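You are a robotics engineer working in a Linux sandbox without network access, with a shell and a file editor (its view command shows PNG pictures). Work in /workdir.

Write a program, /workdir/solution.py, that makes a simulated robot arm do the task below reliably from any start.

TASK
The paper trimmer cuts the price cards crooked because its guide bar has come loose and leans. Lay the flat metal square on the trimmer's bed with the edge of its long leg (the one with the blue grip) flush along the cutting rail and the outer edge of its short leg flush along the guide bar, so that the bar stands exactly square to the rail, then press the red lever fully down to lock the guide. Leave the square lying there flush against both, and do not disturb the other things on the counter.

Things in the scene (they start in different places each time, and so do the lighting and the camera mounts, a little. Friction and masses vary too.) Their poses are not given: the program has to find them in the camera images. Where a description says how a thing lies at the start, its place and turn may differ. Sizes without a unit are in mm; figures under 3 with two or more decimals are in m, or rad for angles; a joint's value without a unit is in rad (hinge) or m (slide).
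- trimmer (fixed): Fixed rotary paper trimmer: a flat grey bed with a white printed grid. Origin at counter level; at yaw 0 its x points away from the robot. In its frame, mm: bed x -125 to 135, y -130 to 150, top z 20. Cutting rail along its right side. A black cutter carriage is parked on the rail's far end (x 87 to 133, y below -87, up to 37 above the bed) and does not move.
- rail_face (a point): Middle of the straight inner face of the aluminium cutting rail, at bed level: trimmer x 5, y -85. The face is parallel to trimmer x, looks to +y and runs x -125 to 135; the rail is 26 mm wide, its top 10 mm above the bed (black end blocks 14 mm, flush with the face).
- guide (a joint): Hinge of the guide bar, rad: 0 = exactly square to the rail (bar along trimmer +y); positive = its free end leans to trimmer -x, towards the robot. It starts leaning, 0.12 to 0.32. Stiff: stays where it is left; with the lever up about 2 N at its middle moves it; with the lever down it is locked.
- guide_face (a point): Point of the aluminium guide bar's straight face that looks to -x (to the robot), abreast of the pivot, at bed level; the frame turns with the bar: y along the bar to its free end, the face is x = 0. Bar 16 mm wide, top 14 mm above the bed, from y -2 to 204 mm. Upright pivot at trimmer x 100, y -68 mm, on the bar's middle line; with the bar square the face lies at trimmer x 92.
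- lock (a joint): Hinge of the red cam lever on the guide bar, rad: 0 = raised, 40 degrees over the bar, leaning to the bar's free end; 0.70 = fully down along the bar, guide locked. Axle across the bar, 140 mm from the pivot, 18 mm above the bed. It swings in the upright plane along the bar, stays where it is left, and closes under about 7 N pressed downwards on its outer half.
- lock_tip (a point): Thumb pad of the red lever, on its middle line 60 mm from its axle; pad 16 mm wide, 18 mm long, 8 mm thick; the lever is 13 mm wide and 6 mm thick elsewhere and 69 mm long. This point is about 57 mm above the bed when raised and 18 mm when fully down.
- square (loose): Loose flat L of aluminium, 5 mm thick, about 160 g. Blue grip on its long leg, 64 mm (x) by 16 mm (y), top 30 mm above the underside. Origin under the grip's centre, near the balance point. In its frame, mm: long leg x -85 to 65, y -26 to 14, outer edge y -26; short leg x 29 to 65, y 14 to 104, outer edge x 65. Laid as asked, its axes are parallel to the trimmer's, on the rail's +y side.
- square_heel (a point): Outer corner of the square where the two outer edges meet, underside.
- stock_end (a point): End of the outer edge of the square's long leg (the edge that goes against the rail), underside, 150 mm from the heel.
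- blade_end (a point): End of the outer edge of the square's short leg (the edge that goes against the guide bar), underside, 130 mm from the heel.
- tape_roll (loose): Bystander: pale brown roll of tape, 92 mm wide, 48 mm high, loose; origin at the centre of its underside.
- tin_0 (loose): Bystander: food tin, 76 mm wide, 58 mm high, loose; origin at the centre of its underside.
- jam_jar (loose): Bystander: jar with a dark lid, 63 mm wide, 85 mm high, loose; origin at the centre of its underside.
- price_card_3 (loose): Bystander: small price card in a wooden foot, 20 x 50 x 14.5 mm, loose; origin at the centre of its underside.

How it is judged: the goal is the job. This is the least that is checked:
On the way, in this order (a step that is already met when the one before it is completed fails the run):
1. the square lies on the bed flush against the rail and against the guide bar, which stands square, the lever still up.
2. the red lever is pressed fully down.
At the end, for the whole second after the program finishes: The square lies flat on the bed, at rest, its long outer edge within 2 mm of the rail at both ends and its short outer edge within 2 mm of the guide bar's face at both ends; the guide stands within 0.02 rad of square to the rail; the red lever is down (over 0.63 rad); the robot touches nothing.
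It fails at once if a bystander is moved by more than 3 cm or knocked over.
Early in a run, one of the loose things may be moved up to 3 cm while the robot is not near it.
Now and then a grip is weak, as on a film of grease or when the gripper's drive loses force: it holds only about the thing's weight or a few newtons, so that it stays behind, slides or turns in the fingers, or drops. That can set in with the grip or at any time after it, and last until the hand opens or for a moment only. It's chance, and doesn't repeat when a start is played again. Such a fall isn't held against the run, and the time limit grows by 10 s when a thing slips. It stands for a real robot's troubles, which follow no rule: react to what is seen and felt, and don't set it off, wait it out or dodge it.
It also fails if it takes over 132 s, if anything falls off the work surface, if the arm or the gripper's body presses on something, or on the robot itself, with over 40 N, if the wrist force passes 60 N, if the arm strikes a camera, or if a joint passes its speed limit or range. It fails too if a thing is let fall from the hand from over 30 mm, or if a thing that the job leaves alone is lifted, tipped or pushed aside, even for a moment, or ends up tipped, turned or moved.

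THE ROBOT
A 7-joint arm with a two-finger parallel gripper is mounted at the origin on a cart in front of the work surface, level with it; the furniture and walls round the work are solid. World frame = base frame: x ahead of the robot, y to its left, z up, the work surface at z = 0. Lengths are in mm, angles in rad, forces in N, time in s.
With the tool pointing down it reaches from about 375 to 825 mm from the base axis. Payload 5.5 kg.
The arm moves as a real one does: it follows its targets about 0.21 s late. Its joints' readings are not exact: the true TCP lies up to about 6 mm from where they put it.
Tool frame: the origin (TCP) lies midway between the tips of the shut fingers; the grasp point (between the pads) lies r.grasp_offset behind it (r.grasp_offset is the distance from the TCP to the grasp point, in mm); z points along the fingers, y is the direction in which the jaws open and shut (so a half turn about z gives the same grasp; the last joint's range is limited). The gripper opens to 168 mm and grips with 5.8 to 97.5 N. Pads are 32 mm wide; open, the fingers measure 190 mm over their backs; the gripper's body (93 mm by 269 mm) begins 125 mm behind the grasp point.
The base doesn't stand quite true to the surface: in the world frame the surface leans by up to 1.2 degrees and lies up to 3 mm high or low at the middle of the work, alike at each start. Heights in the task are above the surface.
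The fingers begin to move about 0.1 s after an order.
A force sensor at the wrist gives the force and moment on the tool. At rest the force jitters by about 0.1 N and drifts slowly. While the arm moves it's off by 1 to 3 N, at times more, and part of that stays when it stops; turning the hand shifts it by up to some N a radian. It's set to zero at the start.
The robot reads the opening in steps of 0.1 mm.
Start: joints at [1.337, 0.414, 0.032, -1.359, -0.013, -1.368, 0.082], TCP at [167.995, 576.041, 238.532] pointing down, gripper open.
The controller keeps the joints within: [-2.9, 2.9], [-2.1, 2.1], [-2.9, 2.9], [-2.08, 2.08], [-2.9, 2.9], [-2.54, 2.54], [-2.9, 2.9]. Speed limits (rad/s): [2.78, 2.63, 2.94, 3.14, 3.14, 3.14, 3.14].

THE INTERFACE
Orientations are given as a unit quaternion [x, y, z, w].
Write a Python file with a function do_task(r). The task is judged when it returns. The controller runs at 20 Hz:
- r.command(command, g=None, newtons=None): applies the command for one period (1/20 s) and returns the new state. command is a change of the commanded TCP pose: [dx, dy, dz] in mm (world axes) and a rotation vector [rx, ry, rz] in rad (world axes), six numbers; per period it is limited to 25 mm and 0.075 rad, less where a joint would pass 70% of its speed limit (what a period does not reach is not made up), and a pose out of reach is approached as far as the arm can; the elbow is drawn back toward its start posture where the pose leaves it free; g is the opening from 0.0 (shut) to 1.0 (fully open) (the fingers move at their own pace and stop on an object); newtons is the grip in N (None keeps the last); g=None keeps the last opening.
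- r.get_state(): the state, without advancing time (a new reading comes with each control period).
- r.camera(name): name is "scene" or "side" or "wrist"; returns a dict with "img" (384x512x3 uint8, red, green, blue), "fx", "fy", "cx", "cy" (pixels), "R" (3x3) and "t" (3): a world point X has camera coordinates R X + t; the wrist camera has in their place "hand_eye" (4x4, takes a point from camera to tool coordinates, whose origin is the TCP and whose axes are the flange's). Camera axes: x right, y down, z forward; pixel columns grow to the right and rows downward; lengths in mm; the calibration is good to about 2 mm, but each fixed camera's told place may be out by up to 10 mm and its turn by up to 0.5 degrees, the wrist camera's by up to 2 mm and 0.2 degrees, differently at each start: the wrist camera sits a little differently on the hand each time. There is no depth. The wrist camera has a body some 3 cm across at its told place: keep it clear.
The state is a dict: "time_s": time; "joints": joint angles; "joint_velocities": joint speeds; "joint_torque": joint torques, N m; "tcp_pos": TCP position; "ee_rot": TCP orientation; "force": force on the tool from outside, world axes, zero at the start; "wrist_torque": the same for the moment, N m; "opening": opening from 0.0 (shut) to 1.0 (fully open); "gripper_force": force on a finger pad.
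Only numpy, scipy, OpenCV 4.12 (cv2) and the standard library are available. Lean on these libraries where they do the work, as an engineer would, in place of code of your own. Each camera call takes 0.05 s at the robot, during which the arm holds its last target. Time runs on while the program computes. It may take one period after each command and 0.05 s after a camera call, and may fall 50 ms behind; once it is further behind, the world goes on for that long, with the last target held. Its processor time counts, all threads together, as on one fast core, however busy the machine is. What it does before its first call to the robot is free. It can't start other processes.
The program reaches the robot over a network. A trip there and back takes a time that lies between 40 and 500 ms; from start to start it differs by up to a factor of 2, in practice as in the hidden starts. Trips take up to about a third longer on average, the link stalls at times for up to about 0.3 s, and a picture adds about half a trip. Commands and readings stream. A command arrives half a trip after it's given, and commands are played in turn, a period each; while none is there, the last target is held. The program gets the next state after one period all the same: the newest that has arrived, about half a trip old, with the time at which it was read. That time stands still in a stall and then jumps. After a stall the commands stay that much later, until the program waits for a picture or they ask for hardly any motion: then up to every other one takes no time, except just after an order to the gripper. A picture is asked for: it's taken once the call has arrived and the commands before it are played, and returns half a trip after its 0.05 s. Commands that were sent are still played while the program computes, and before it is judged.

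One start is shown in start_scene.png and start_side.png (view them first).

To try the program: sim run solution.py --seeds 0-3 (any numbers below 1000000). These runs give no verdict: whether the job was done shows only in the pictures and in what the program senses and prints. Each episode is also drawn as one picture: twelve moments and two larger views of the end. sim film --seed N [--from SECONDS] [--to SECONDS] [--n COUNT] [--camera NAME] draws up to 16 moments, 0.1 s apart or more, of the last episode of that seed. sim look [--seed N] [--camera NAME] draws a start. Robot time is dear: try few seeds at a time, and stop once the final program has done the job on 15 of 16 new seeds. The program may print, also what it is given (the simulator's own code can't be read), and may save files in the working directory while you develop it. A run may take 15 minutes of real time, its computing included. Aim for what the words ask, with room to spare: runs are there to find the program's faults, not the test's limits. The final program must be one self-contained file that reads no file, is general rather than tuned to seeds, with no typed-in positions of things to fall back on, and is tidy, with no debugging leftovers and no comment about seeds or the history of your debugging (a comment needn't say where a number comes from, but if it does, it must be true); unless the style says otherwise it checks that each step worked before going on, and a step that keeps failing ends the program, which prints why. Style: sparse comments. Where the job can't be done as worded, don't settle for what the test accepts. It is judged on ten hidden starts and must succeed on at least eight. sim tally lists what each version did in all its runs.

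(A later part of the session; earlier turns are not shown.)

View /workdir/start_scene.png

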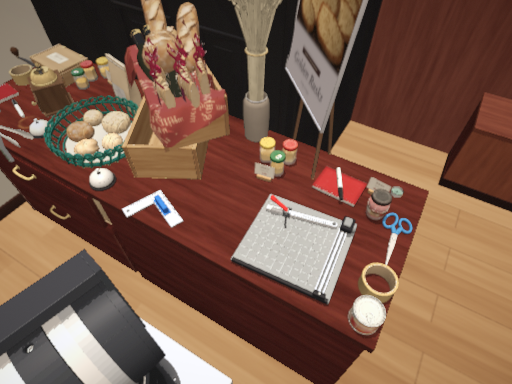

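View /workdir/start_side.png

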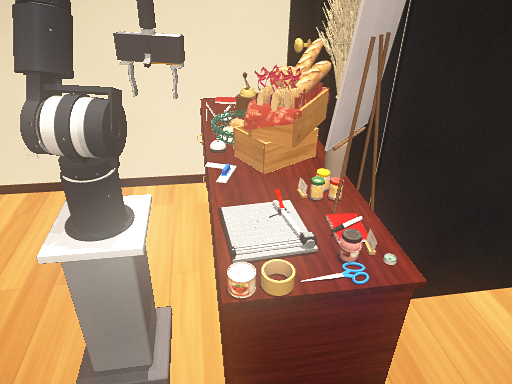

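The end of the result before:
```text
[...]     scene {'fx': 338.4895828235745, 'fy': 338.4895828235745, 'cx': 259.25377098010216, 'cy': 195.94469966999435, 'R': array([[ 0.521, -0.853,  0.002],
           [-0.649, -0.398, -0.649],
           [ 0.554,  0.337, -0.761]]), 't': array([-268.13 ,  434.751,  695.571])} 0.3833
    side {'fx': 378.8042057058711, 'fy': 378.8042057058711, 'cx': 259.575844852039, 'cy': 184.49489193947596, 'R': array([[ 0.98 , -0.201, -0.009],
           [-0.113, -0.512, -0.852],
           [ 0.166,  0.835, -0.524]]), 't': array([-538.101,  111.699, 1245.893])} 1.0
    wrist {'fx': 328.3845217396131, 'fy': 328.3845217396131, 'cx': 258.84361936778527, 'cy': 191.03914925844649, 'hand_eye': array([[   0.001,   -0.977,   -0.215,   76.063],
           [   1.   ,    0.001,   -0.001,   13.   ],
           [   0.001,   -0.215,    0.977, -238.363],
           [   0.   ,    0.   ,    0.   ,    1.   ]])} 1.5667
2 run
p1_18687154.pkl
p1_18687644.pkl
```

```bash
cd /workdir; cat > v.py <<'E'
import pickle,glob,cv2,numpy as np
out=[]
for f in sorted(glob.glob('d/p1_*')):
    D=pickle.load(open(f,'rb'));row=[]
    for n in ['scene','side']:
        c=D[n];K=np.array([[c['fx'],0,c['cx']],[0,c['fy'],c['cy']],[0,0,1]])
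        print(-c['R'].T@c['t'])
        # px (u,v)-> y=700-u*1.5, x=950-v*1.5
        A=np.array([[0,-1.5,950],[-1.5,0,700],[0,0,0]]) 
        H=K@(c['R']@A+np.outer(c['t'],[0,0,1]))
        im=cv2.warpPerspective(c['img'][...,::-1],H,(800,500),flags=cv2.WARP_INVERSE_MAP|cv2.INTER_CUBIC)
        for y in range(-400,700,100): cv2.line(im,(int((700-y)/1.5),0),(int((700-y)/1.5),500),(0,255,0),1);cv2.putText(im,str(y),(int((700-y)/1.5),490),0,.4,(255,255,255))
        for x in range(300,950,100): cv2.line(im,(0,int((950-x)/1.5)),(800,int((950-x)/1.5)),(0,255,0),1);cv2.putText(im,str(x),(0,int((950-x)/1.5)),0,.4,(255,255,255))
        row.append(im)
    out.append(np.hstack(row))
cv2.imwrite('m.png',np.vstack(out))
E
python3 v.py
```

View /workdir/m.png

```text
[  36.38884451 -290.27676675  811.87191269]
[  332.89875263 -1091.49858761   743.02540098]
[  18.48720826 -309.82070424  813.17963289]
[  315.20624472 -1096.25243893   719.37619218]
```

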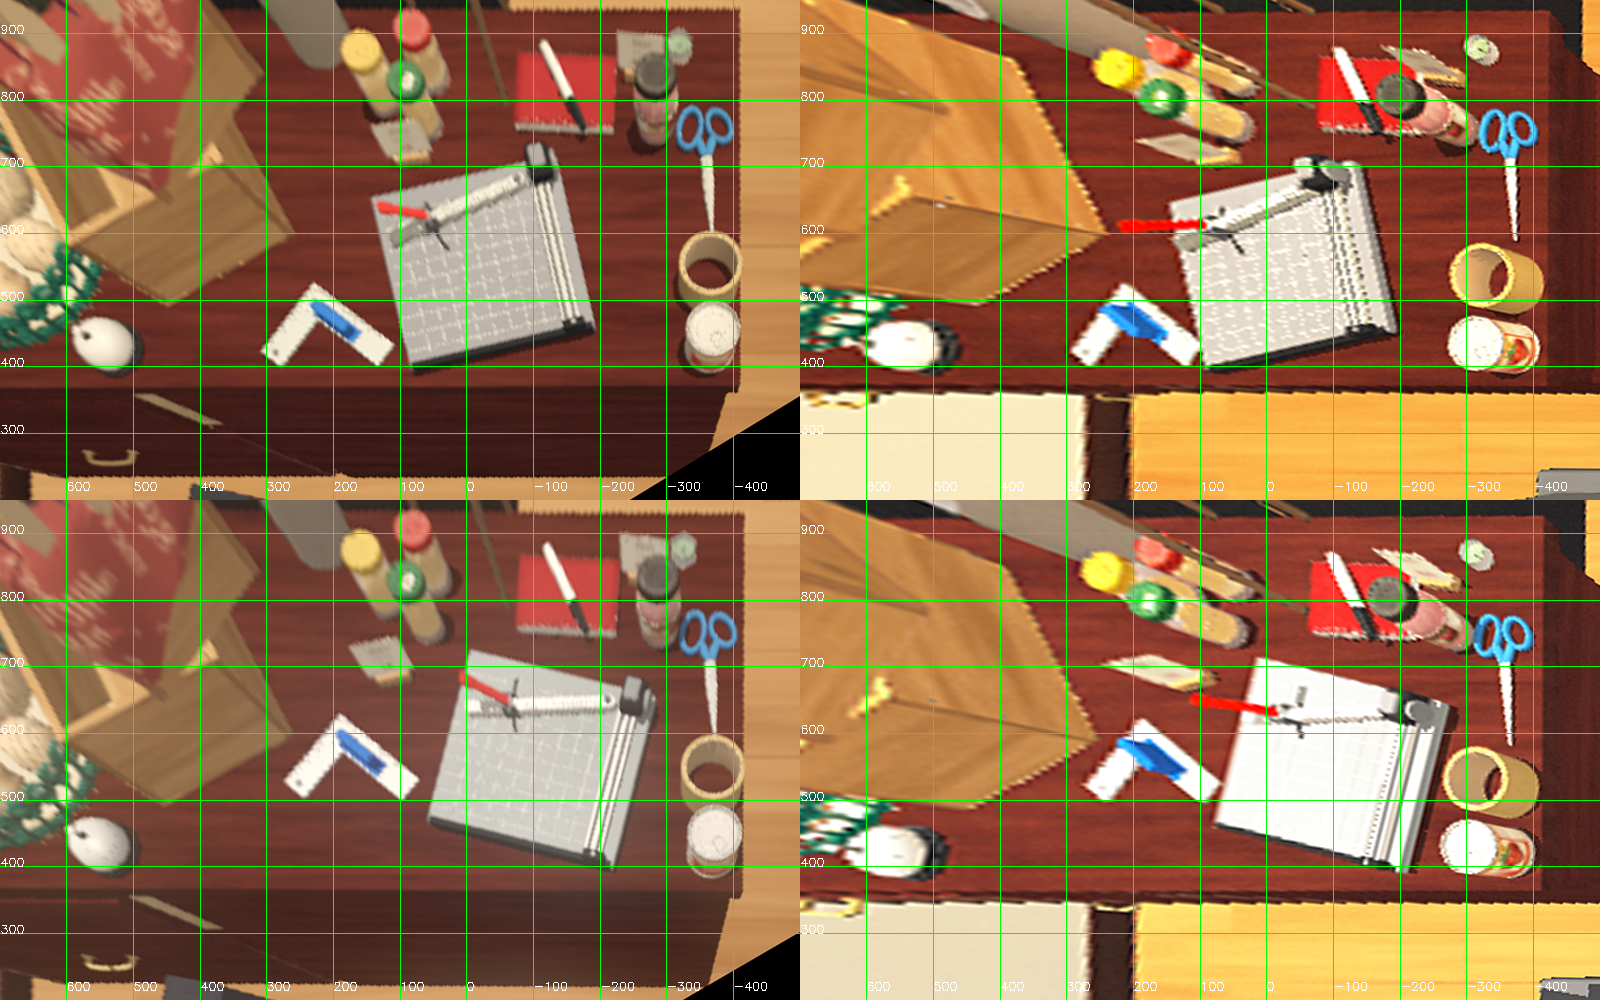

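```bash
cd /workdir; python3 -c "
import pickle,glob,cv2,numpy as np
D=pickle.load(open(sorted(glob.glob('d/p1_*'))[1],'rb'))
a=D['scene']['img'][0:220,80:300,::-1];b=D['side']['img'][0:220,170:390,::-1]
cv2.imwrite('m.png',cv2.resize(np.hstack([a,b]),None,fx=4,fy=4,interpolation=cv2.INTER_CUBIC))"
for s in $(seq 6 29); do sim look --seed $s >/dev/null; done; python3 -c "
import cv2,numpy as np
I=[cv2.imread(f'pics/look_{i}.png')[110:330,90:420] for i in range(8,32)]
cv2.imwrite('m2.png',np.vstack([np.hstack(I[k:k+5]) for k in range(0,20,5)]+[np.hstack(I[19:24])]))"; sim tally
```

View /workdir/m.png

View /workdir/m2.png

```text
version 1, p1.py: 2 runs, on seeds 0-1; peak wrist force 0 N, highest fall 0 mm, largest shift of a thing to be left alone 0 mm
The program as it stands hasn't run.
```

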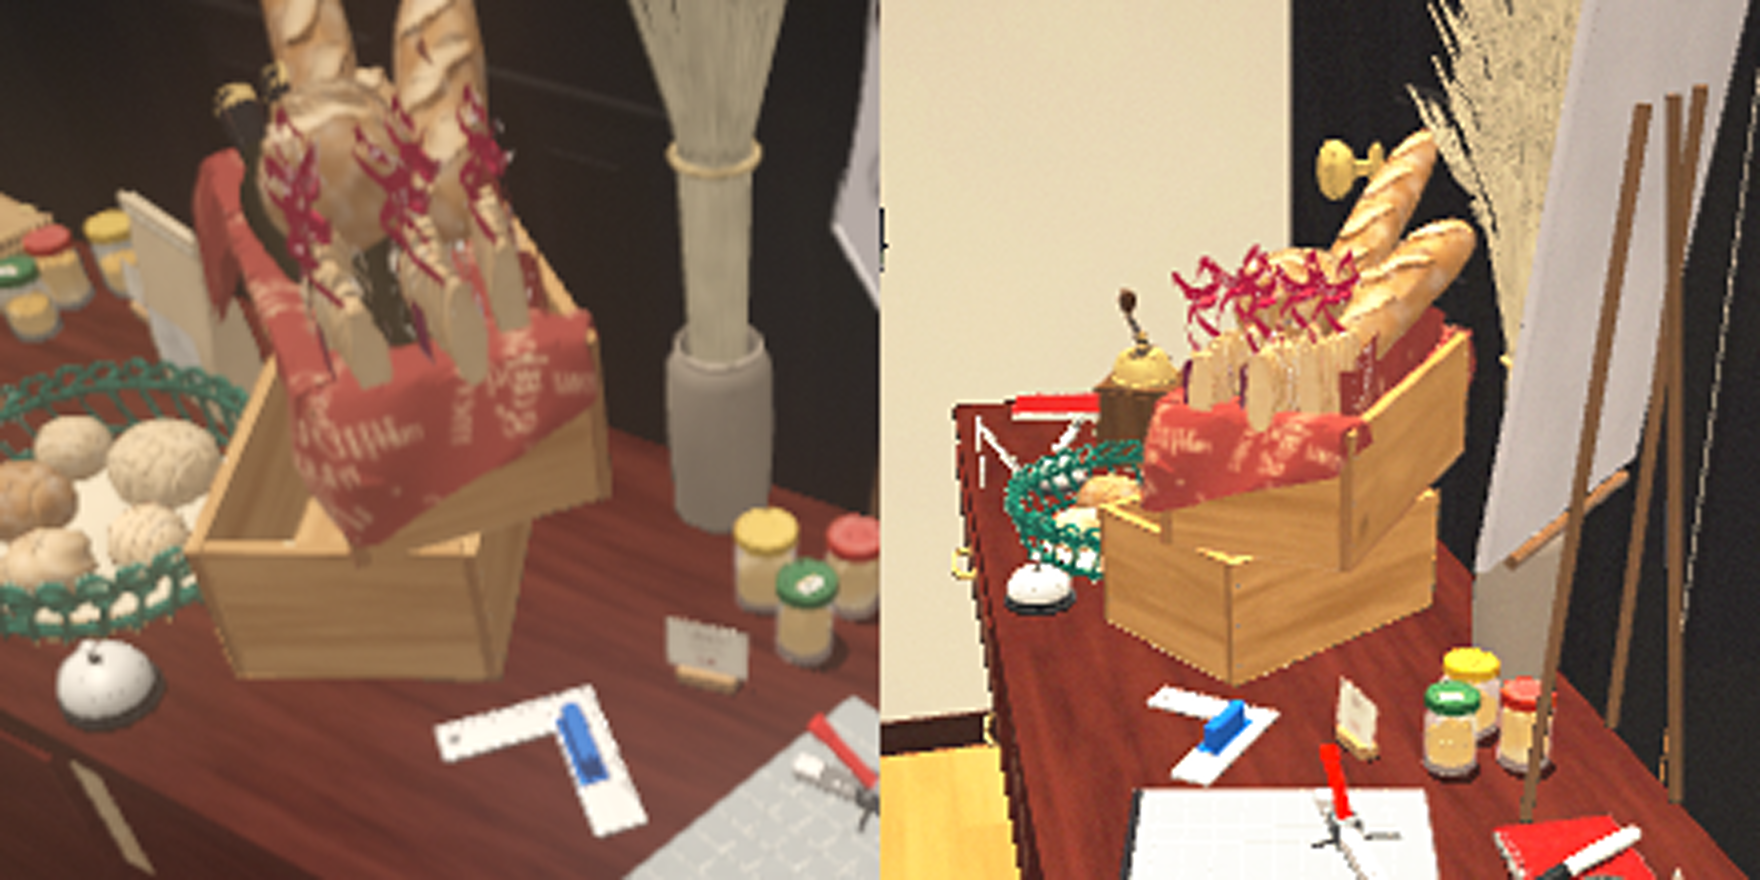

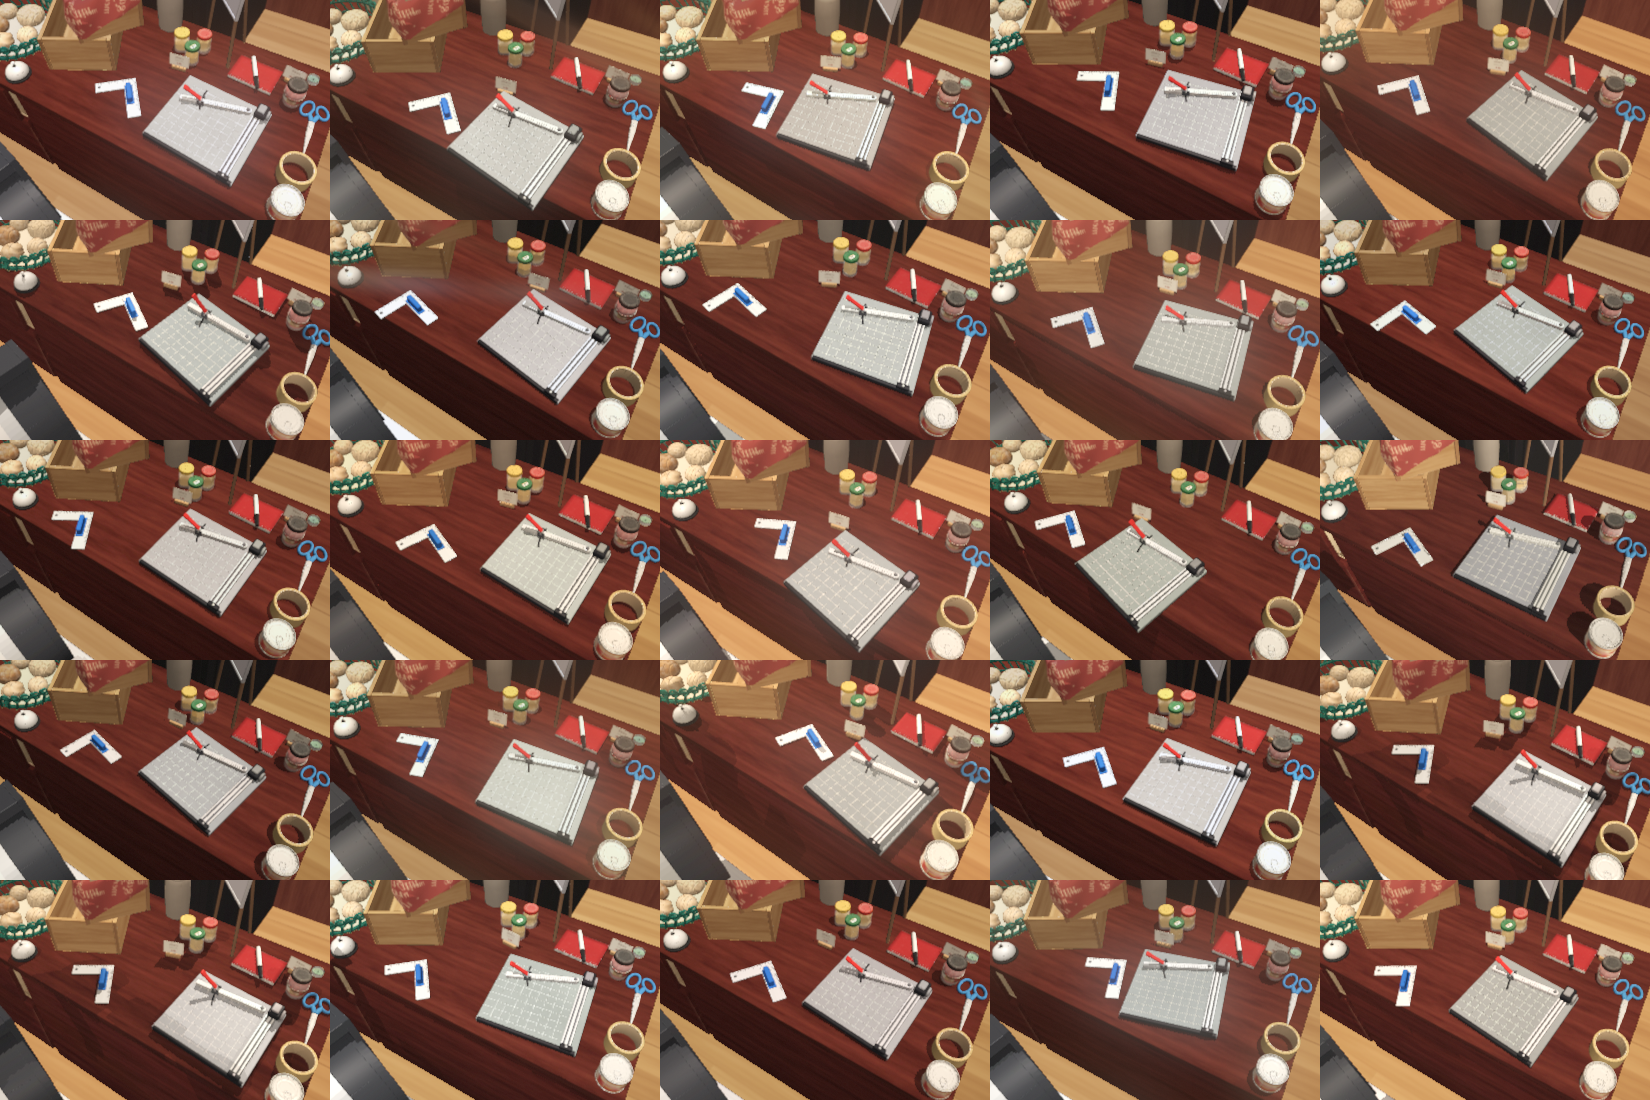

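```bash
cd /workdir; cat > tri.py <<'E'
import pickle,glob,cv2,numpy as np
D=pickle.load(open(sorted(glob.glob('d/p1_*'))[1],'rb'))
P=[]
for n in ['scene','side']:
    c=D[n];K=np.array([[c['fx'],0,c['cx']],[0,c['fy'],c['cy']],[0,0,1]]);P.append(K@np.c_[c['R'],c['t']])
for nm,a,b in [('lownear bot',(498,678),(1232,682)),('lownear',(478,545),(1228,562)),('lowleft',(190,545),(1103,505)),('upBL',(362,562),(1168,540)),('upBR',(608,497),(1345,570)),('upTR',(590,325),(1352,432)),('upTL',(295,420),(1152,420)),('rib',(280,115),(1178,272)),('rib',(470,90),(1352,255)),('bag',(375,385),(1200,405)),('card',(748,622),(1376,712))]:
    a=np.array([a[0]/4+80-.4,a[1]/4-.4]);b=np.array([(b[0]-880)/4+170-.4,b[1]/4-.4])
    X=cv2.triangulatePoints(P[0],P[1],a,b)[:,0];X=X/X[3]
    print(nm,X[:3].round(),[((p@X)[:2]/(p@X)[2]-q).round(1) for p,q in zip(P,(a,b))])
E
python3 tri.py
cat > p2.py <<'E'
import pickle, numpy as np, time
from scipy.spatial.transform import Rotation as Ro
def down(yaw): return Ro.from_euler('z',yaw)*Ro.from_euler('x',np.pi)
def do_task(r):
    np.set_printoptions(precision=2,suppress=True)
    s=r.get_state(); C=dict(p=s['tcp_pos'].copy(),R=Ro.from_quat(s['ee_rot'])); L=[];S=[]
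    def mv(p,yaw,g=None,v=250,w=.9):
        d=np.array(p)-C['p']; rv=(down(yaw)*C['R'].inv()).as_rotvec()
        n=int(max(np.linalg.norm(d)/v,np.linalg.norm(rv)/w,.3)*20*1.5)+1
        u=np.diff((1-np.cos(np.linspace(0,np.pi,n+1)))/2)
        for k in u: S.append(r.command(np.r_[d*k,rv*k],g))
        C['p']=np.array(p,float);C['R']=down(yaw)
    def shot(n='wrist'):
        for i in range(12): S.append(r.command(np.zeros(6)))
        c=r.camera(n); s=r.command(np.zeros(6)); L.append((n,c,s))
        print(s['time_s'],s['tcp_pos']-C['p'],(Ro.from_quat(s['ee_rot'])*C['R'].inv()).as_rotvec()*1000,s['joints'],s['force'],s['opening'])
    L.append(('scene',r.camera('scene'),s))
    mv([350,330,240],.7,.4); mv([470,100,220],.3); shot()
    mv([560,-90,220],-.25); shot(); shot('scene'); shot('side')
    mv([560,-90,120],-.25); shot()
    mv([560,-130,70],-.25); shot()
    mv([620,-20,120],-.25,0.); shot()
    mv([560,160,100],.9,.4); shot()
    mv([560,160,60],.9,.4); shot()
    pickle.dump((L,S),open('/workdir/d/p2.pkl','wb'))
E
sim run p2.py --seeds 1
```

```text
lownear bot [591. 256.   6.] [array([-0.2,  0.8]), array([ 0.3, -0.4])]
lownear [592. 252. 143.] [array([-0.5,  2.5]), array([ 1. , -1.2])]
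lowleft [495. 454. 136.] [array([-0.3,  1.4]), array([ 0.5, -0.6])]
upBL [543. 322. 141.] [array([-0.2,  0.9]), array([ 0.3, -0.4])]
upBR [694. 202. 141.] [array([-0.2,  1.1]), array([ 0.4, -0.6])]
upTR [704. 210. 278.] [array([-0.5,  2.8]), array([ 0.9, -1.5])]
upTL [537. 342. 262.] [array([-0.3,  1.7]), array([ 0.5, -0.8])]
rib [580. 343. 422.] [array([-2.1, 12.8]), array([ 3.4, -6.7])]
rib [727. 306. 414.] [array([-0.3,  1.6]), array([ 0.4, -0.9])]
bag [575. 296. 285.] [array([-0.1,  0.6]), array([ 0.2, -0.3])]
card [694.  77.  56.] [array([-0.6,  3.3]), array([ 1.5, -1.9])]
seed 1: ran (22.88 s)
  peaks (forces smoothed over 0.04 s; joint_speed as a share of its limit): {'wrist_N': 1.77, 'joint_speed': 0.19}
  printed:
    5.2167 [0.37 0.33 0.71] [ 0.54 -1.42 -0.04] [ 0.53  0.26 -0.28 -1.65  0.07 -1.24 -0.07] [-2.64 -0.03  0.3 ] 0.39999999999999997
    7.8167 [0.09 0.49 0.86] [ 0.18 -0.84  0.11] [ 0.07  0.42 -0.23 -1.42  0.1  -1.31  0.09] [-4.13  0.71  0.74] 0.39999999999999997
    9.0833 [0.06 0.3  0.6 ] [-0.02 -0.97 -0.06] [ 0.04  0.41 -0.18 -1.44  0.07 -1.3   0.11] [-4.11  0.61  0.03] 0.39999999999999997
    10.3917 [0.14 0.22 0.58] [-0.19 -1.11 -0.13] [ 0.02  0.4  -0.14 -1.44  0.06 -1.3   0.12] [-4.23  0.63  0.16] 0.39999999999999997
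    12.3417 [0.04 0.53 0.09] [ 0.38 -0.38 -0.08] [-0.01  0.47 -0.1  -1.6   0.05 -1.08  0.12] [-3.91  0.42  0.06] 0.39999999999999997
    14.1417 [-0.32  0.64 -0.6 ] [0.49 0.8  0.52] [-0.1   0.53 -0.08 -1.63  0.05 -0.98  0.06] [-4.19  0.84  0.08] 0.39999999999999997
    16.2583 [0.04 1.3  0.17] [-0.29 -0.43  1.63] [ 0.04  0.54 -0.01 -1.46  0.   -1.13  0.28] [-4.27  0.59  0.25] 0.0030534351145038168
    19.5 [-0.05  0.14  0.41] [ 0.38 -0.46  0.15] [ 0.25  0.46  0.14 -1.64 -0.07 -1.04 -0.49] [-0.81 -0.46  0.14] 0.39999999999999997
    21.2417 [-0.52  0.02  0.17] [0.32 0.21 0.03] [ 0.3   0.52  0.08 -1.67 -0.05 -0.96 -0.51] [-0.57 -0.55 -0.02] 0.39999999999999997
seed 1 drawn, picture: /workdir/pics/film_3_1.png
1 run
```

```bash
cd /workdir; python3 -c "
import pickle,cv2,numpy as np
L,S=pickle.load(open('d/p2.pkl','rb'))
I=[cv2.resize(c['img'][...,::-1],None,fx=1.75,fy=1.75,interpolation=cv2.INTER_CUBIC) for n,c,s in L]
cv2.imwrite('m.png',np.vstack([np.hstack([I[1],I[2]]),np.hstack([I[5],I[6]])]))
cv2.imwrite('m2.png',np.vstack([np.hstack([I[7],I[8]]),np.hstack([I[9],I[4]])]))"
```

View /workdir/m.png

View /workdir/m2.png

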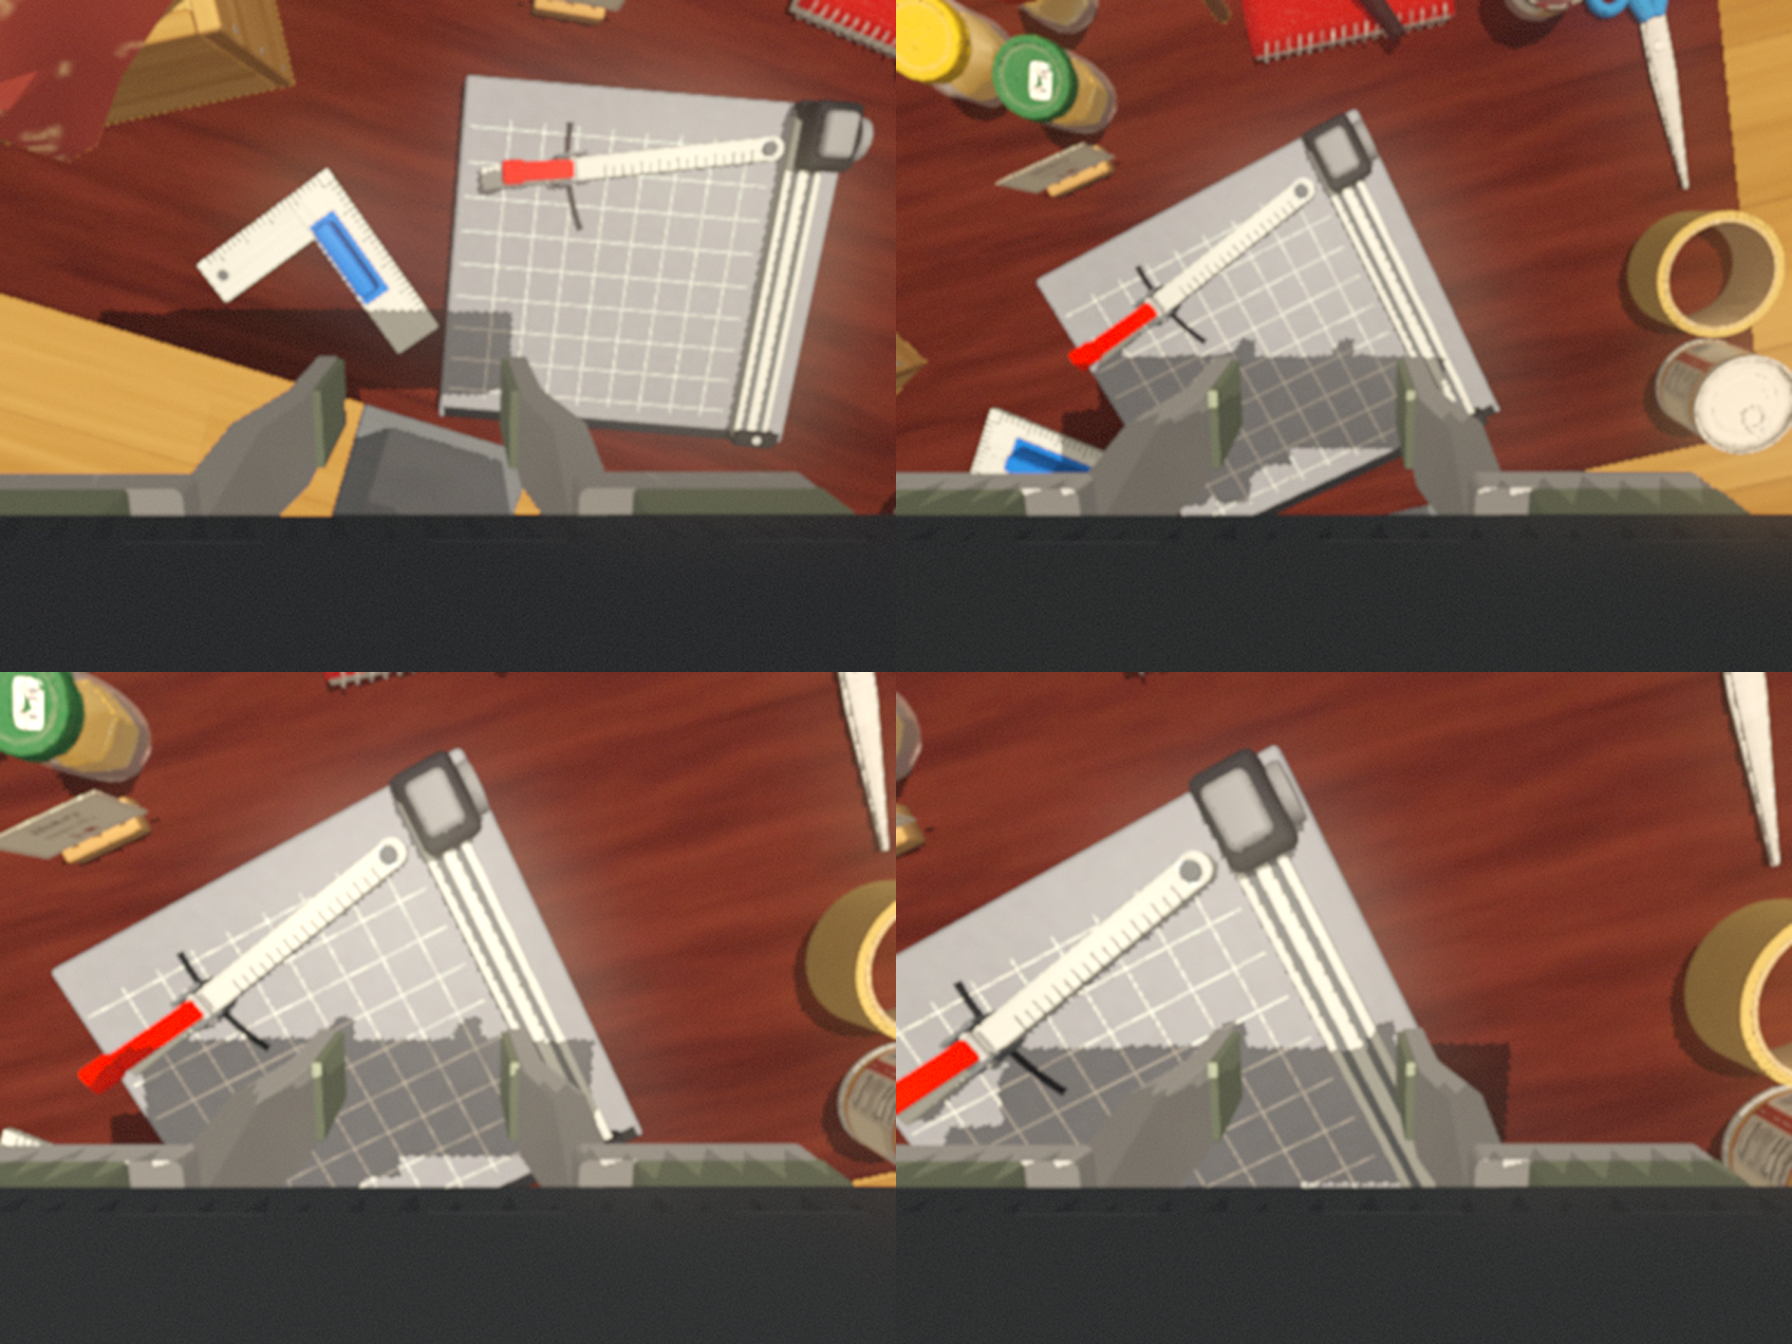

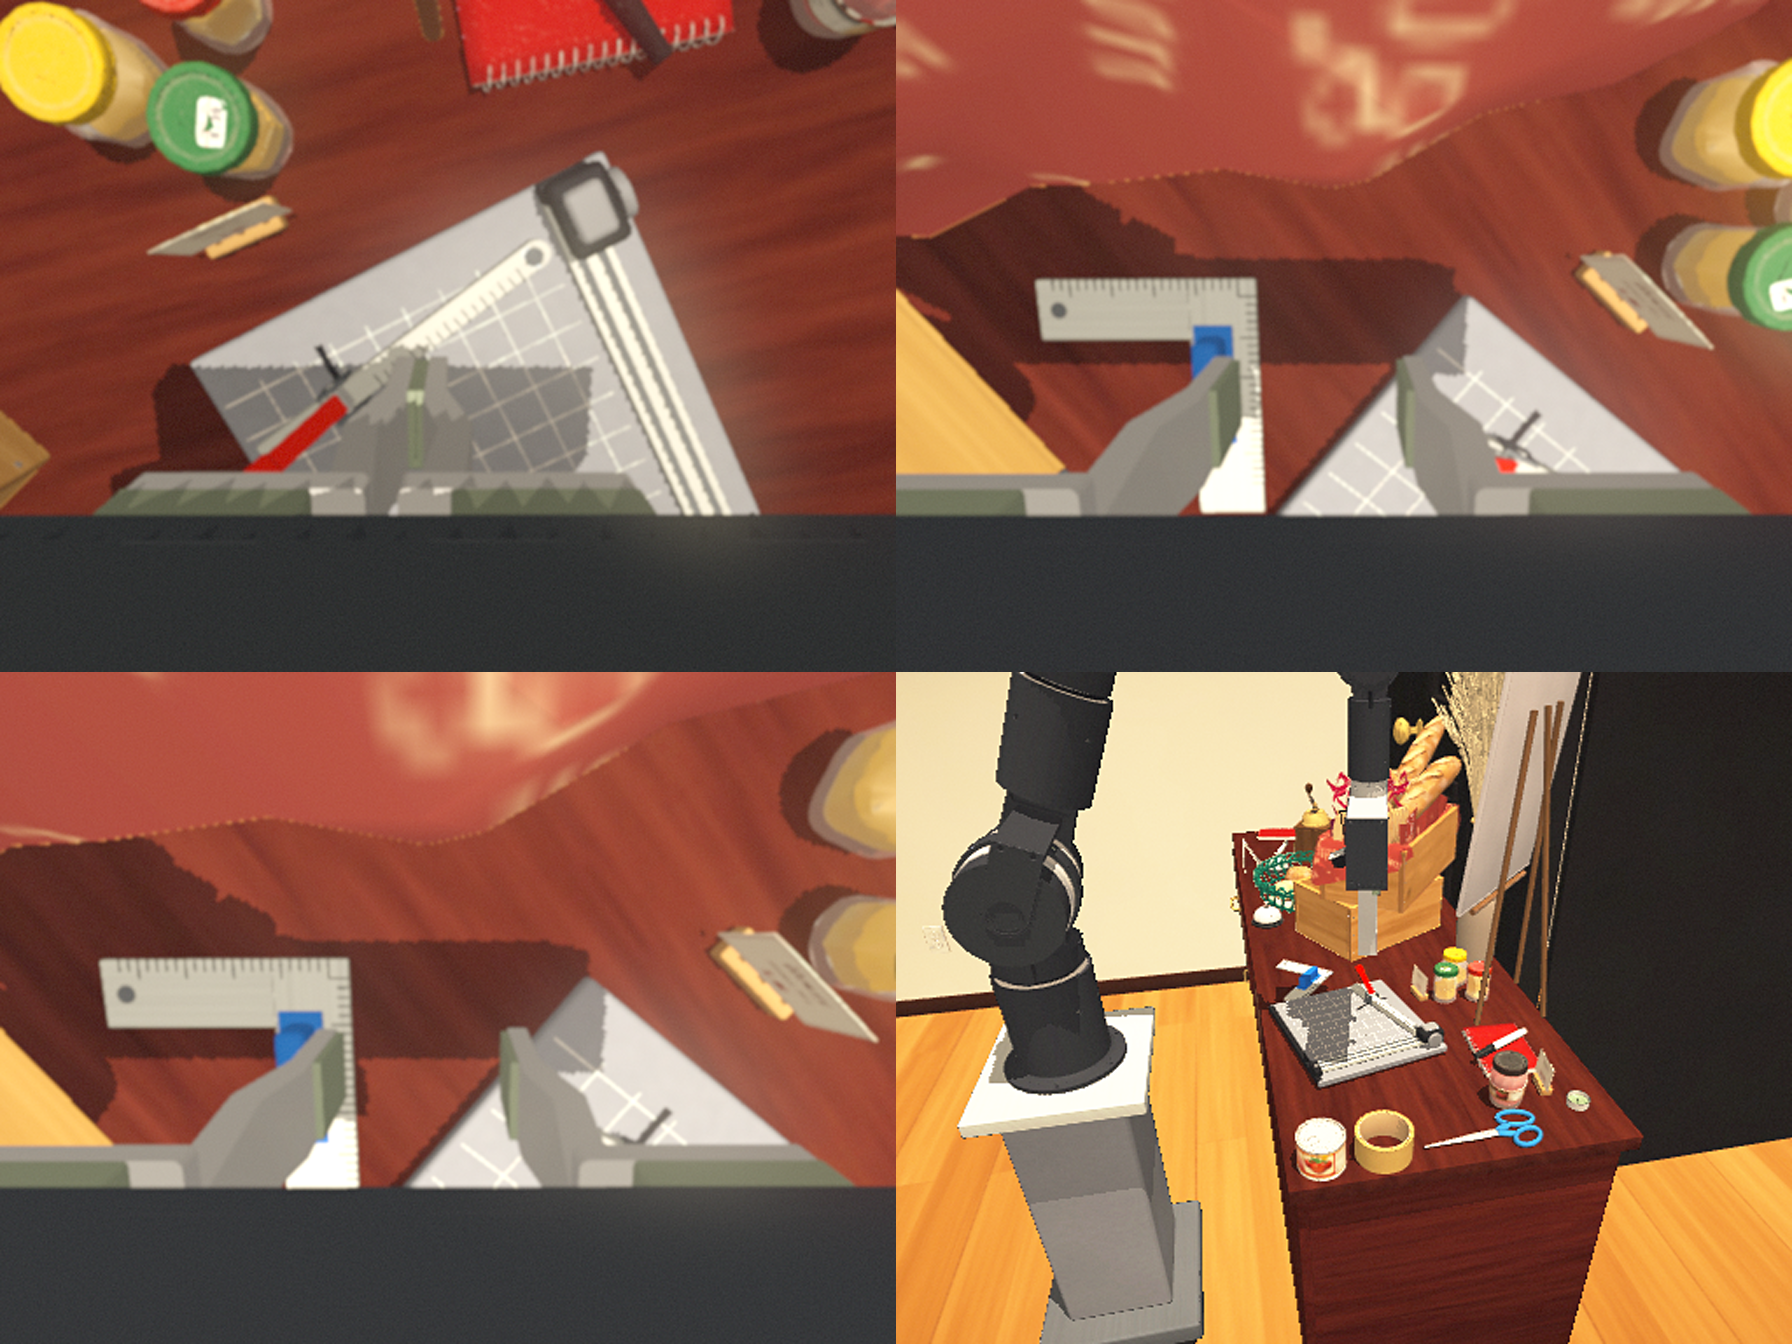

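```bash
cd /workdir; for s in $(seq 30 79); do sim look --seed $s >/dev/null; done; ls pics | wc -l
cat > coarse.py <<'E'
import cv2,numpy as np
def rot2(a): return np.array([[np.cos(a),-np.sin(a)],[np.sin(a),np.cos(a)]])
SQ=np.array([[-85,-26],[65,-26],[65,104],[29,104],[29,14],[-85,14]],float)
def rect(x0,x1,y0,y1): return np.array([[x0,y0],[x1,y0],[x1,y1],[x0,y1]],float)
PX=4.;O=np.array([250.,-550.]);N=(175,290)
def top(img,P,z):
    A=np.array([[PX,0,O[0]],[0,PX,O[1]],[0,0,z],[0,0,1]])
    return cv2.warpPerspective(img,P@A,N,flags=cv2.WARP_INVERSE_MAP|cv2.INTER_LINEAR).astype(np.float32)
def stamp(poly,a,h):
    m=np.zeros((2*h+1,2*h+1),np.uint8)
    cv2.fillPoly(m,[np.round((poly@rot2(a).T/PX+h)*16).astype(np.int32)],255,cv2.LINE_AA,4)
    return m.astype(np.float32)/255
def feats(t):
    R,G,B=t[...,0],t[...,1],t[...,2]
    pale=np.clip((np.minimum(G,B)/(R+1)-.62)/.15,0,1)*np.clip((G-50)/40,0,1)
    blue=np.clip((B-R-20)/40,0,1)
    red=np.clip((R-np.maximum(G,B)-60)/50,0,1)
    return pale,blue,red
def search(layers,h,angles):
    best=(-1e9,)
    for a in angles:
        s=0
        for f,poly,w,ring in layers:
            m=stamp(poly,a,h);k=m/m.sum()
            if ring:
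                o=cv2.dilate(m,np.ones((7,7)))-m;k=k-o/o.sum()
            s=s+w*cv2.filter2D(f,-1,k,borderType=cv2.BORDER_CONSTANT)
        _,v,_,l=cv2.minMaxLoc(s)
        if v>best[0]: best=(v,*(O+PX*np.array(l)),a)
    return best
E
cat > dist.py <<'E'
import pickle,glob
from coarse import *
D=pickle.load(open(sorted(glob.glob('d/p1_*'))[1],'rb'));c=D['scene']
K=np.array([[c['fx'],0,c['cx']],[0,c['fy'],c['cy']],[0,0,1]]);P0=K@np.c_[c['R'],c['t']]
sift=cv2.SIFT_create();m=np.zeros((384,512),np.uint8);m[90:330]=255;m[220:,:200]=0
k0,d0=sift.detectAndCompute(c['img'],m);out=[]
for i in list(range(1,7))+list(range(8,82)):
    im=cv2.imread(f'pics/look_{i}.png')[...,::-1].copy()
    k,d=sift.detectAndCompute(im,None)
    M=[a for a,b in cv2.BFMatcher().knnMatch(d0,d,2) if a.distance<.75*b.distance]
    H,inl=cv2.findHomography(np.float32([k0[a.queryIdx].pt for a in M]),np.float32([k[a.trainIdx].pt for a in M]),cv2.RANSAC,2)
    P=H@P0
    pale,blue,red=feats(top(im,P,20))
    t=search([(np.maximum(pale,red),rect(-125,135,-130,150),1,1)],58,np.arange(-.7,.71,.04))
    pale,blue,red=feats(top(im,P,8))
    s=search([(np.maximum(pale,blue),SQ,1,1),(blue,rect(-32,32,-8,8),.5,0)],36,np.arange(-3.14,3.14,.08))
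    p=np.array(s[1:3]);cam=p+rot2(s[3])@[76,-13];n=np.array([-.62,-.78])
    body=min(((p+rot2(s[3])@np.array([46,y]))-[543,322])@n for y in(-135,135))
    print(i-1 if i<7 else i-2,inl.sum(),np.round(t,2),np.round(s,2),'cam',round((cam-[543,322])@n),'body',round(body),'r',round(np.hypot(*p)))
    out.append(np.r_[t,s])
out=np.array(out);print(out.min(0).round(2),out.max(0).round(2))
E
python3 dist.py
```

```text
82
0 440 [ 8.80e-01  5.42e+02 -1.26e+02 -2.60e-01] [  1.39 562.   150.     0.86] cam 47 body 71 r 582
1 156 [ 8.70e-01  5.38e+02 -3.80e+01  2.20e-01] [  1.37 454.   190.     0.86] cam 83 body 107 r 492
2 181 [ 8.70e-01  5.30e+02 -1.26e+02 -1.80e-01] [  1.39 454.   266.     0.78] cam 25 body 37 r 526
3 164 [ 9.00e-01  5.22e+02 -1.30e+02  6.00e-02] [  1.39 498.   194.     0.7 ] cam 56 body 56 r 534
4 106 [ 8.90e-01  5.54e+02 -9.40e+01 -2.20e-01] [  1.38 454.   286.     1.26] cam 8 body -7 r 537
5 122 [ 7.30e-01  5.30e+02 -1.02e+02  2.20e-01] [  1.37 466.   194.     0.54] cam 81 body 57 r 505
6 111 [ 8.70e-01  5.34e+02 -1.18e+02 -6.00e-02] [  1.39 526.   154.     0.7 ] cam 70 body 70 r 548
7 141 [ 8.70e-01  4.58e+02 -1.02e+02 -1.40e-01] [  1.34 470.   146.     0.78] cam 109 body 121 r 492
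8 148 [ 8.9e-01  5.3e+02 -3.8e+01  1.4e-01] [1.29e+00 4.70e+02 1.86e+02 2.20e-01] cam 101 body 31 r 505
9 128 [ 8.60e-01  5.54e+02 -1.22e+02  1.40e-01] [1.38e+00 5.22e+02 1.74e+02 4.60e-01] cam 65 body 30 r 550
10 150 [ 8.90e-01  5.58e+02 -1.34e+02 -1.80e-01] [  1.35 470.   234.     0.86] cam 39 body 63 r 525
11 142 [ 8.80e-01  5.26e+02 -9.80e+01 -2.20e-01] [  1.33 522.   166.     0.94] cam 59 body 83 r 548
12 121 [ 9.00e-01  5.42e+02 -1.42e+02 -1.40e-01] [  1.37 446.   266.     1.26] cam 28 body 13 r 519
13 182 [ 8.90e-01  5.50e+02 -1.46e+02  1.40e-01] [  1.38 474.   282.     1.34] cam 0 body -25 r 552
14 151 [ 8.8e-01  5.5e+02 -1.1e+02  1.8e-01] [  1.39 462.   214.     0.86] cam 59 body 83 r 509
15 134 [ 8.30e-01  5.54e+02 -9.00e+01 -2.60e-01] [  1.39 454.   234.     1.34] cam 50 body 25 r 511
16 135 [ 8.50e-01  5.42e+02 -1.06e+02 -6.00e-02] [  1.42 438.   286.     0.54] cam 27 body 3 r 523
17 171 [ 8.70e-01  5.50e+02 -1.38e+02 -6.00e-02] [  1.34 458.   194.     1.1 ] cam 76 body 81 r 497
18 143 [ 9.00e-01  4.58e+02 -9.80e+01 -1.80e-01] [1.36e+00 5.10e+02 1.82e+02 4.60e-01] cam 67 body 31 r 542
19 138 [ 8.60e-01  4.34e+02  1.80e+01 -2.20e-01] [  1.36 450.   306.     0.94] cam -6 body 19 r 544
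20 77 [ 8.80e-01  5.34e+02 -1.02e+02 -2.00e-02] [  1.37 442.   222.     1.1 ] cam 64 body 69 r 495
21 108 [ 8.80e-01  5.54e+02 -8.60e+01 -1.80e-01] [  1.36 482.   262.     1.34] cam 11 body -14 r 549
22 134 [ 8.80e-01  5.30e+02 -1.34e+02  6.00e-02] [1.32e+00 4.70e+02 2.46e+02 3.80e-01] cam 45 body -2 r 530
23 150 [ 8.90e-01  5.10e+02 -1.46e+02 -1.80e-01] [  1.36 578.   110.     1.1 ] cam 67 body 72 r 588
24 109 [ 7.80e-01  5.34e+02 -1.06e+02  2.00e-02] [  1.39 486.   174.     0.86] cam 76 body 100 r 516
25 176 [ 8.60e-01  5.30e+02 -1.58e+02 -6.00e-02] [  1.35 470.   226.     0.54] cam 54 body 30 r 522
26 149 [ 8.60e-01  5.42e+02 -1.26e+02  1.00e-01] [  1.39 446.   242.     0.7 ] cam 51 body 51 r 507
27 117 [ 8.70e-01  5.46e+02 -1.18e+02 -1.00e-01] [  1.37 458.   178.     0.94] cam 89 body 114 r 491
28 120 [ 8.9e-01  5.5e+02 -5.8e+01  2.2e-01] [1.36e+00 5.14e+02 1.54e+02 3.80e-01] cam 90 body 42 r 537
29 141 [ 8.40e-01  5.26e+02 -9.80e+01 -1.00e-01] [  1.39 438.   246.     0.54] cam 58 body 34 r 502
30 100 [ 8.90e-01  5.34e+02 -1.06e+02  6.00e-02] [  1.33 502.   142.     0.94] cam 90 body 115 r 522
31 120 [ 8.90e-01  5.54e+02 -1.46e+02 -2.00e-02] [  1.25 438.   218.     1.34] cam 72 body 47 r 489
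32 134 [ 8.4e-01  5.3e+02 -9.0e+01 -1.0e-01] [  1.36 494.   270.     1.02] cam -6 body 9 r 563
33 113 [ 8.90e-01  5.34e+02 -8.60e+01 -1.40e-01] [  1.39 458.   266.     0.62] cam 27 body 15 r 530
34 145 [ 8.60e-01  5.18e+02 -5.40e+01  6.00e-02] [  1.36 466.   238.     0.86] cam 38 body 62 r 523
35 170 [ 8.60e-01  5.38e+02 -9.80e+01  2.20e-01] [  1.37 438.   254.     1.26] cam 43 body 28 r 506
36 175 [ 8.5e-01  5.3e+02 -1.1e+02 -6.0e-02] [1.41e+00 4.86e+02 1.42e+02 4.60e-01] cam 113 body 77 r 506
37 173 [ 8.60e-01  5.46e+02 -8.20e+01  1.00e-01] [1.34e+00 5.02e+02 2.02e+02 3.80e-01] cam 60 body 12 r 541
38 116 [ 8.40e-01  5.42e+02 -1.30e+02  1.00e-01] [  1.36 478.   242.     0.62] cam 33 body 22 r 536
39 140 [ 8.60e-01  5.38e+02 -9.00e+01 -1.00e-01] [  1.39 498.   186.     1.1 ] cam 57 body 62 r 532
40 163 [ 8.70e-01  5.02e+02 -1.42e+02 -2.20e-01] [  1.4  502.   138.     0.54] cam 103 body 79 r 521
41 164 [ 8.90e-01  5.58e+02 -6.60e+01  1.80e-01] [1.36e+00 5.10e+02 1.74e+02 4.60e-01] cam 73 body 37 r 539
42 129 [ 8.90e-01  5.50e+02 -1.02e+02  1.00e-01] [1.39e+00 4.86e+02 1.94e+02 2.20e-01] cam 84 body 15 r 523
43 159 [ 9.00e-01  5.42e+02 -1.54e+02  1.80e-01] [  1.38 506.   186.     0.62] cam 60 body 48 r 539
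44 143 [ 8.80e-01  5.26e+02 -1.26e+02  2.20e-01] [  1.37 478.   150.     0.78] cam 101 body 113 r 501
45 160 [ 8.80e-01  5.42e+02 -9.40e+01  1.40e-01] [1.37e+00 4.94e+02 1.74e+02 3.80e-01] cam 87 body 39 r 524
46 119 [ 8.90e-01  5.54e+02 -1.50e+02  6.00e-02] [  1.42 510.   158.     0.86] cam 73 body 97 r 534
47 138 [ 9.0e-01  5.5e+02 -9.0e+01  6.0e-02] [  1.41 466.   286.     0.7 ] cam 4 body 4 r 547
48 114 [ 8.80e-01  5.34e+02 -8.20e+01  1.00e-01] [  1.36 466.   230.     0.94] cam 43 body 68 r 520
49 118 [ 8.90e-01  5.34e+02 -8.60e+01  6.00e-02] [  1.37 506.   166.     0.94] cam 68 body 93 r 533
50 148 [ 8.50e-01  5.46e+02 -5.40e+01  2.20e-01] [  1.35 494.   222.     0.7 ] cam 37 body 37 r 542
51 139 [ 8.90e-01  5.54e+02 -1.18e+02 -1.40e-01] [1.35e+00 4.62e+02 2.18e+02 4.60e-01] cam 68 body 33 r 511
52 127 [ 8.70e-01  5.46e+02 -9.00e+01 -2.60e-01] [  1.38 490.   174.     0.7 ] cam 77 body 77 r 520
53 137 [ 8.90e-01  5.22e+02 -7.00e+01  2.20e-01] [  1.36 458.   170.     0.94] cam 95 body 120 r 489
54 148 [ 8.8e-01  5.3e+02 -9.4e+01  2.0e-02] [  1.37 530.   162.     0.86] cam 58 body 82 r 554
55 114 [ 9.00e-01  5.38e+02 -1.50e+02 -2.20e-01] [  1.32 478.   182.     0.62] cam 80 body 68 r 511
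56 133 [ 8.70e-01  5.46e+02 -1.54e+02  1.00e-01] [  1.35 534.   162.     1.02] cam 54 body 69 r 558
57 161 [ 8.60e-01  5.46e+02 -1.02e+02 -1.00e-01] [  1.36 454.   250.     0.7 ] cam 40 body 40 r 518
58 101 [ 8.90e-01  5.34e+02 -5.40e+01 -1.40e-01] [  1.36 474.   198.     0.62] cam 70 body 58 r 514
59 156 [ 8.70e-01  4.98e+02 -1.22e+02 -6.00e-02] [1.36e+00 5.06e+02 1.18e+02 3.80e-01] cam 123 body 76 r 520
60 138 [ 8.40e-01  5.26e+02 -1.54e+02  2.20e-01] [  1.37 458.   178.     0.7 ] cam 93 body 93 r 491
61 137 [ 8.9e-01  5.3e+02 -6.6e+01  1.0e-01] [  1.35 474.   198.     0.7 ] cam 68 body 68 r 514
62 146 [ 8.40e-01  4.62e+02 -5.40e+01 -1.00e-01] [  1.39 470.   214.     1.26] cam 54 body 39 r 516
63 114 [ 8.50e-01  5.46e+02 -3.80e+01  2.00e-02] [  1.39 466.   282.     0.86] cam 4 body 28 r 545
64 121 [ 8.30e-01  4.90e+02 -1.02e+02 -1.00e-01] [  1.41 486.   190.     0.7 ] cam 67 body 67 r 522
65 110 [ 8.90e-01  5.22e+02 -9.40e+01 -1.40e-01] [  1.36 454.   222.     0.78] cam 60 body 72 r 505
66 131 [ 8.00e-01  5.54e+02 -7.40e+01  6.00e-02] [  1.38 462.   166.     0.7 ] cam 100 body 100 r 491
67 166 [ 8.70e-01  5.38e+02 -1.42e+02 -1.00e-01] [1.38e+00 5.02e+02 1.98e+02 3.80e-01] cam 63 body 16 r 540
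68 148 [ 8.40e-01  5.34e+02 -5.40e+01  6.00e-02] [  1.32 470.   226.     1.02] cam 43 body 58 r 522
69 126 [ 8.90e-01  5.42e+02 -9.40e+01  1.00e-01] [  1.4  462.   262.     0.54] cam 31 body 7 r 531
70 130 [ 8.90e-01  5.42e+02 -6.60e+01  2.20e-01] [  1.35 506.   218.     1.34] cam 30 body 5 r 551
71 132 [ 8.50e-01  5.34e+02 -9.00e+01  6.00e-02] [  1.38 458.   174.     1.02] cam 91 body 106 r 490
72 128 [ 9.00e-01  5.50e+02 -1.58e+02 -1.80e-01] [  1.4  522.   182.     0.86] cam 47 body 71 r 553
73 160 [ 9.00e-01  5.38e+02 -1.22e+02  2.60e-01] [  1.38 438.   282.     1.26] cam 21 body 6 r 521
74 111 [ 8.90e-01  5.58e+02 -9.40e+01  1.00e-01] [  1.39 470.   210.     1.18] cam 56 body 51 r 515
75 145 [ 8.90e-01  5.26e+02 -1.38e+02  1.00e-01] [  1.37 462.   278.     1.1 ] cam 8 body 13 r 539
76 118 [ 8.8e-01  5.5e+02 -4.2e+01  1.0e-01] [  1.36 462.   258.     0.54] cam 34 body 10 r 529
77 86 [ 8.70e-01  4.54e+02 -9.80e+01 -1.00e-01] [  1.39 514.   190.     0.62] cam 52 body 40 r 548
78 125 [ 8.90e-01  5.38e+02 -4.60e+01  1.80e-01] [  1.41 474.   250.     1.18] cam 23 body 18 r 536
79 132 [ 8.90e-01  5.58e+02 -1.50e+02 -2.20e-01] [1.38e+00 4.98e+02 1.66e+02 4.60e-01] cam 87 body 51 r 525
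[ 7.30e-01  4.34e+02 -1.58e+02 -2.60e-01  1.25e+00  4.38e+02  1.10e+02
  2.20e-01] [9.00e-01 5.58e+02 1.80e+01 2.60e-01 1.42e+00 5.78e+02 3.06e+02 1.34e+00]
```

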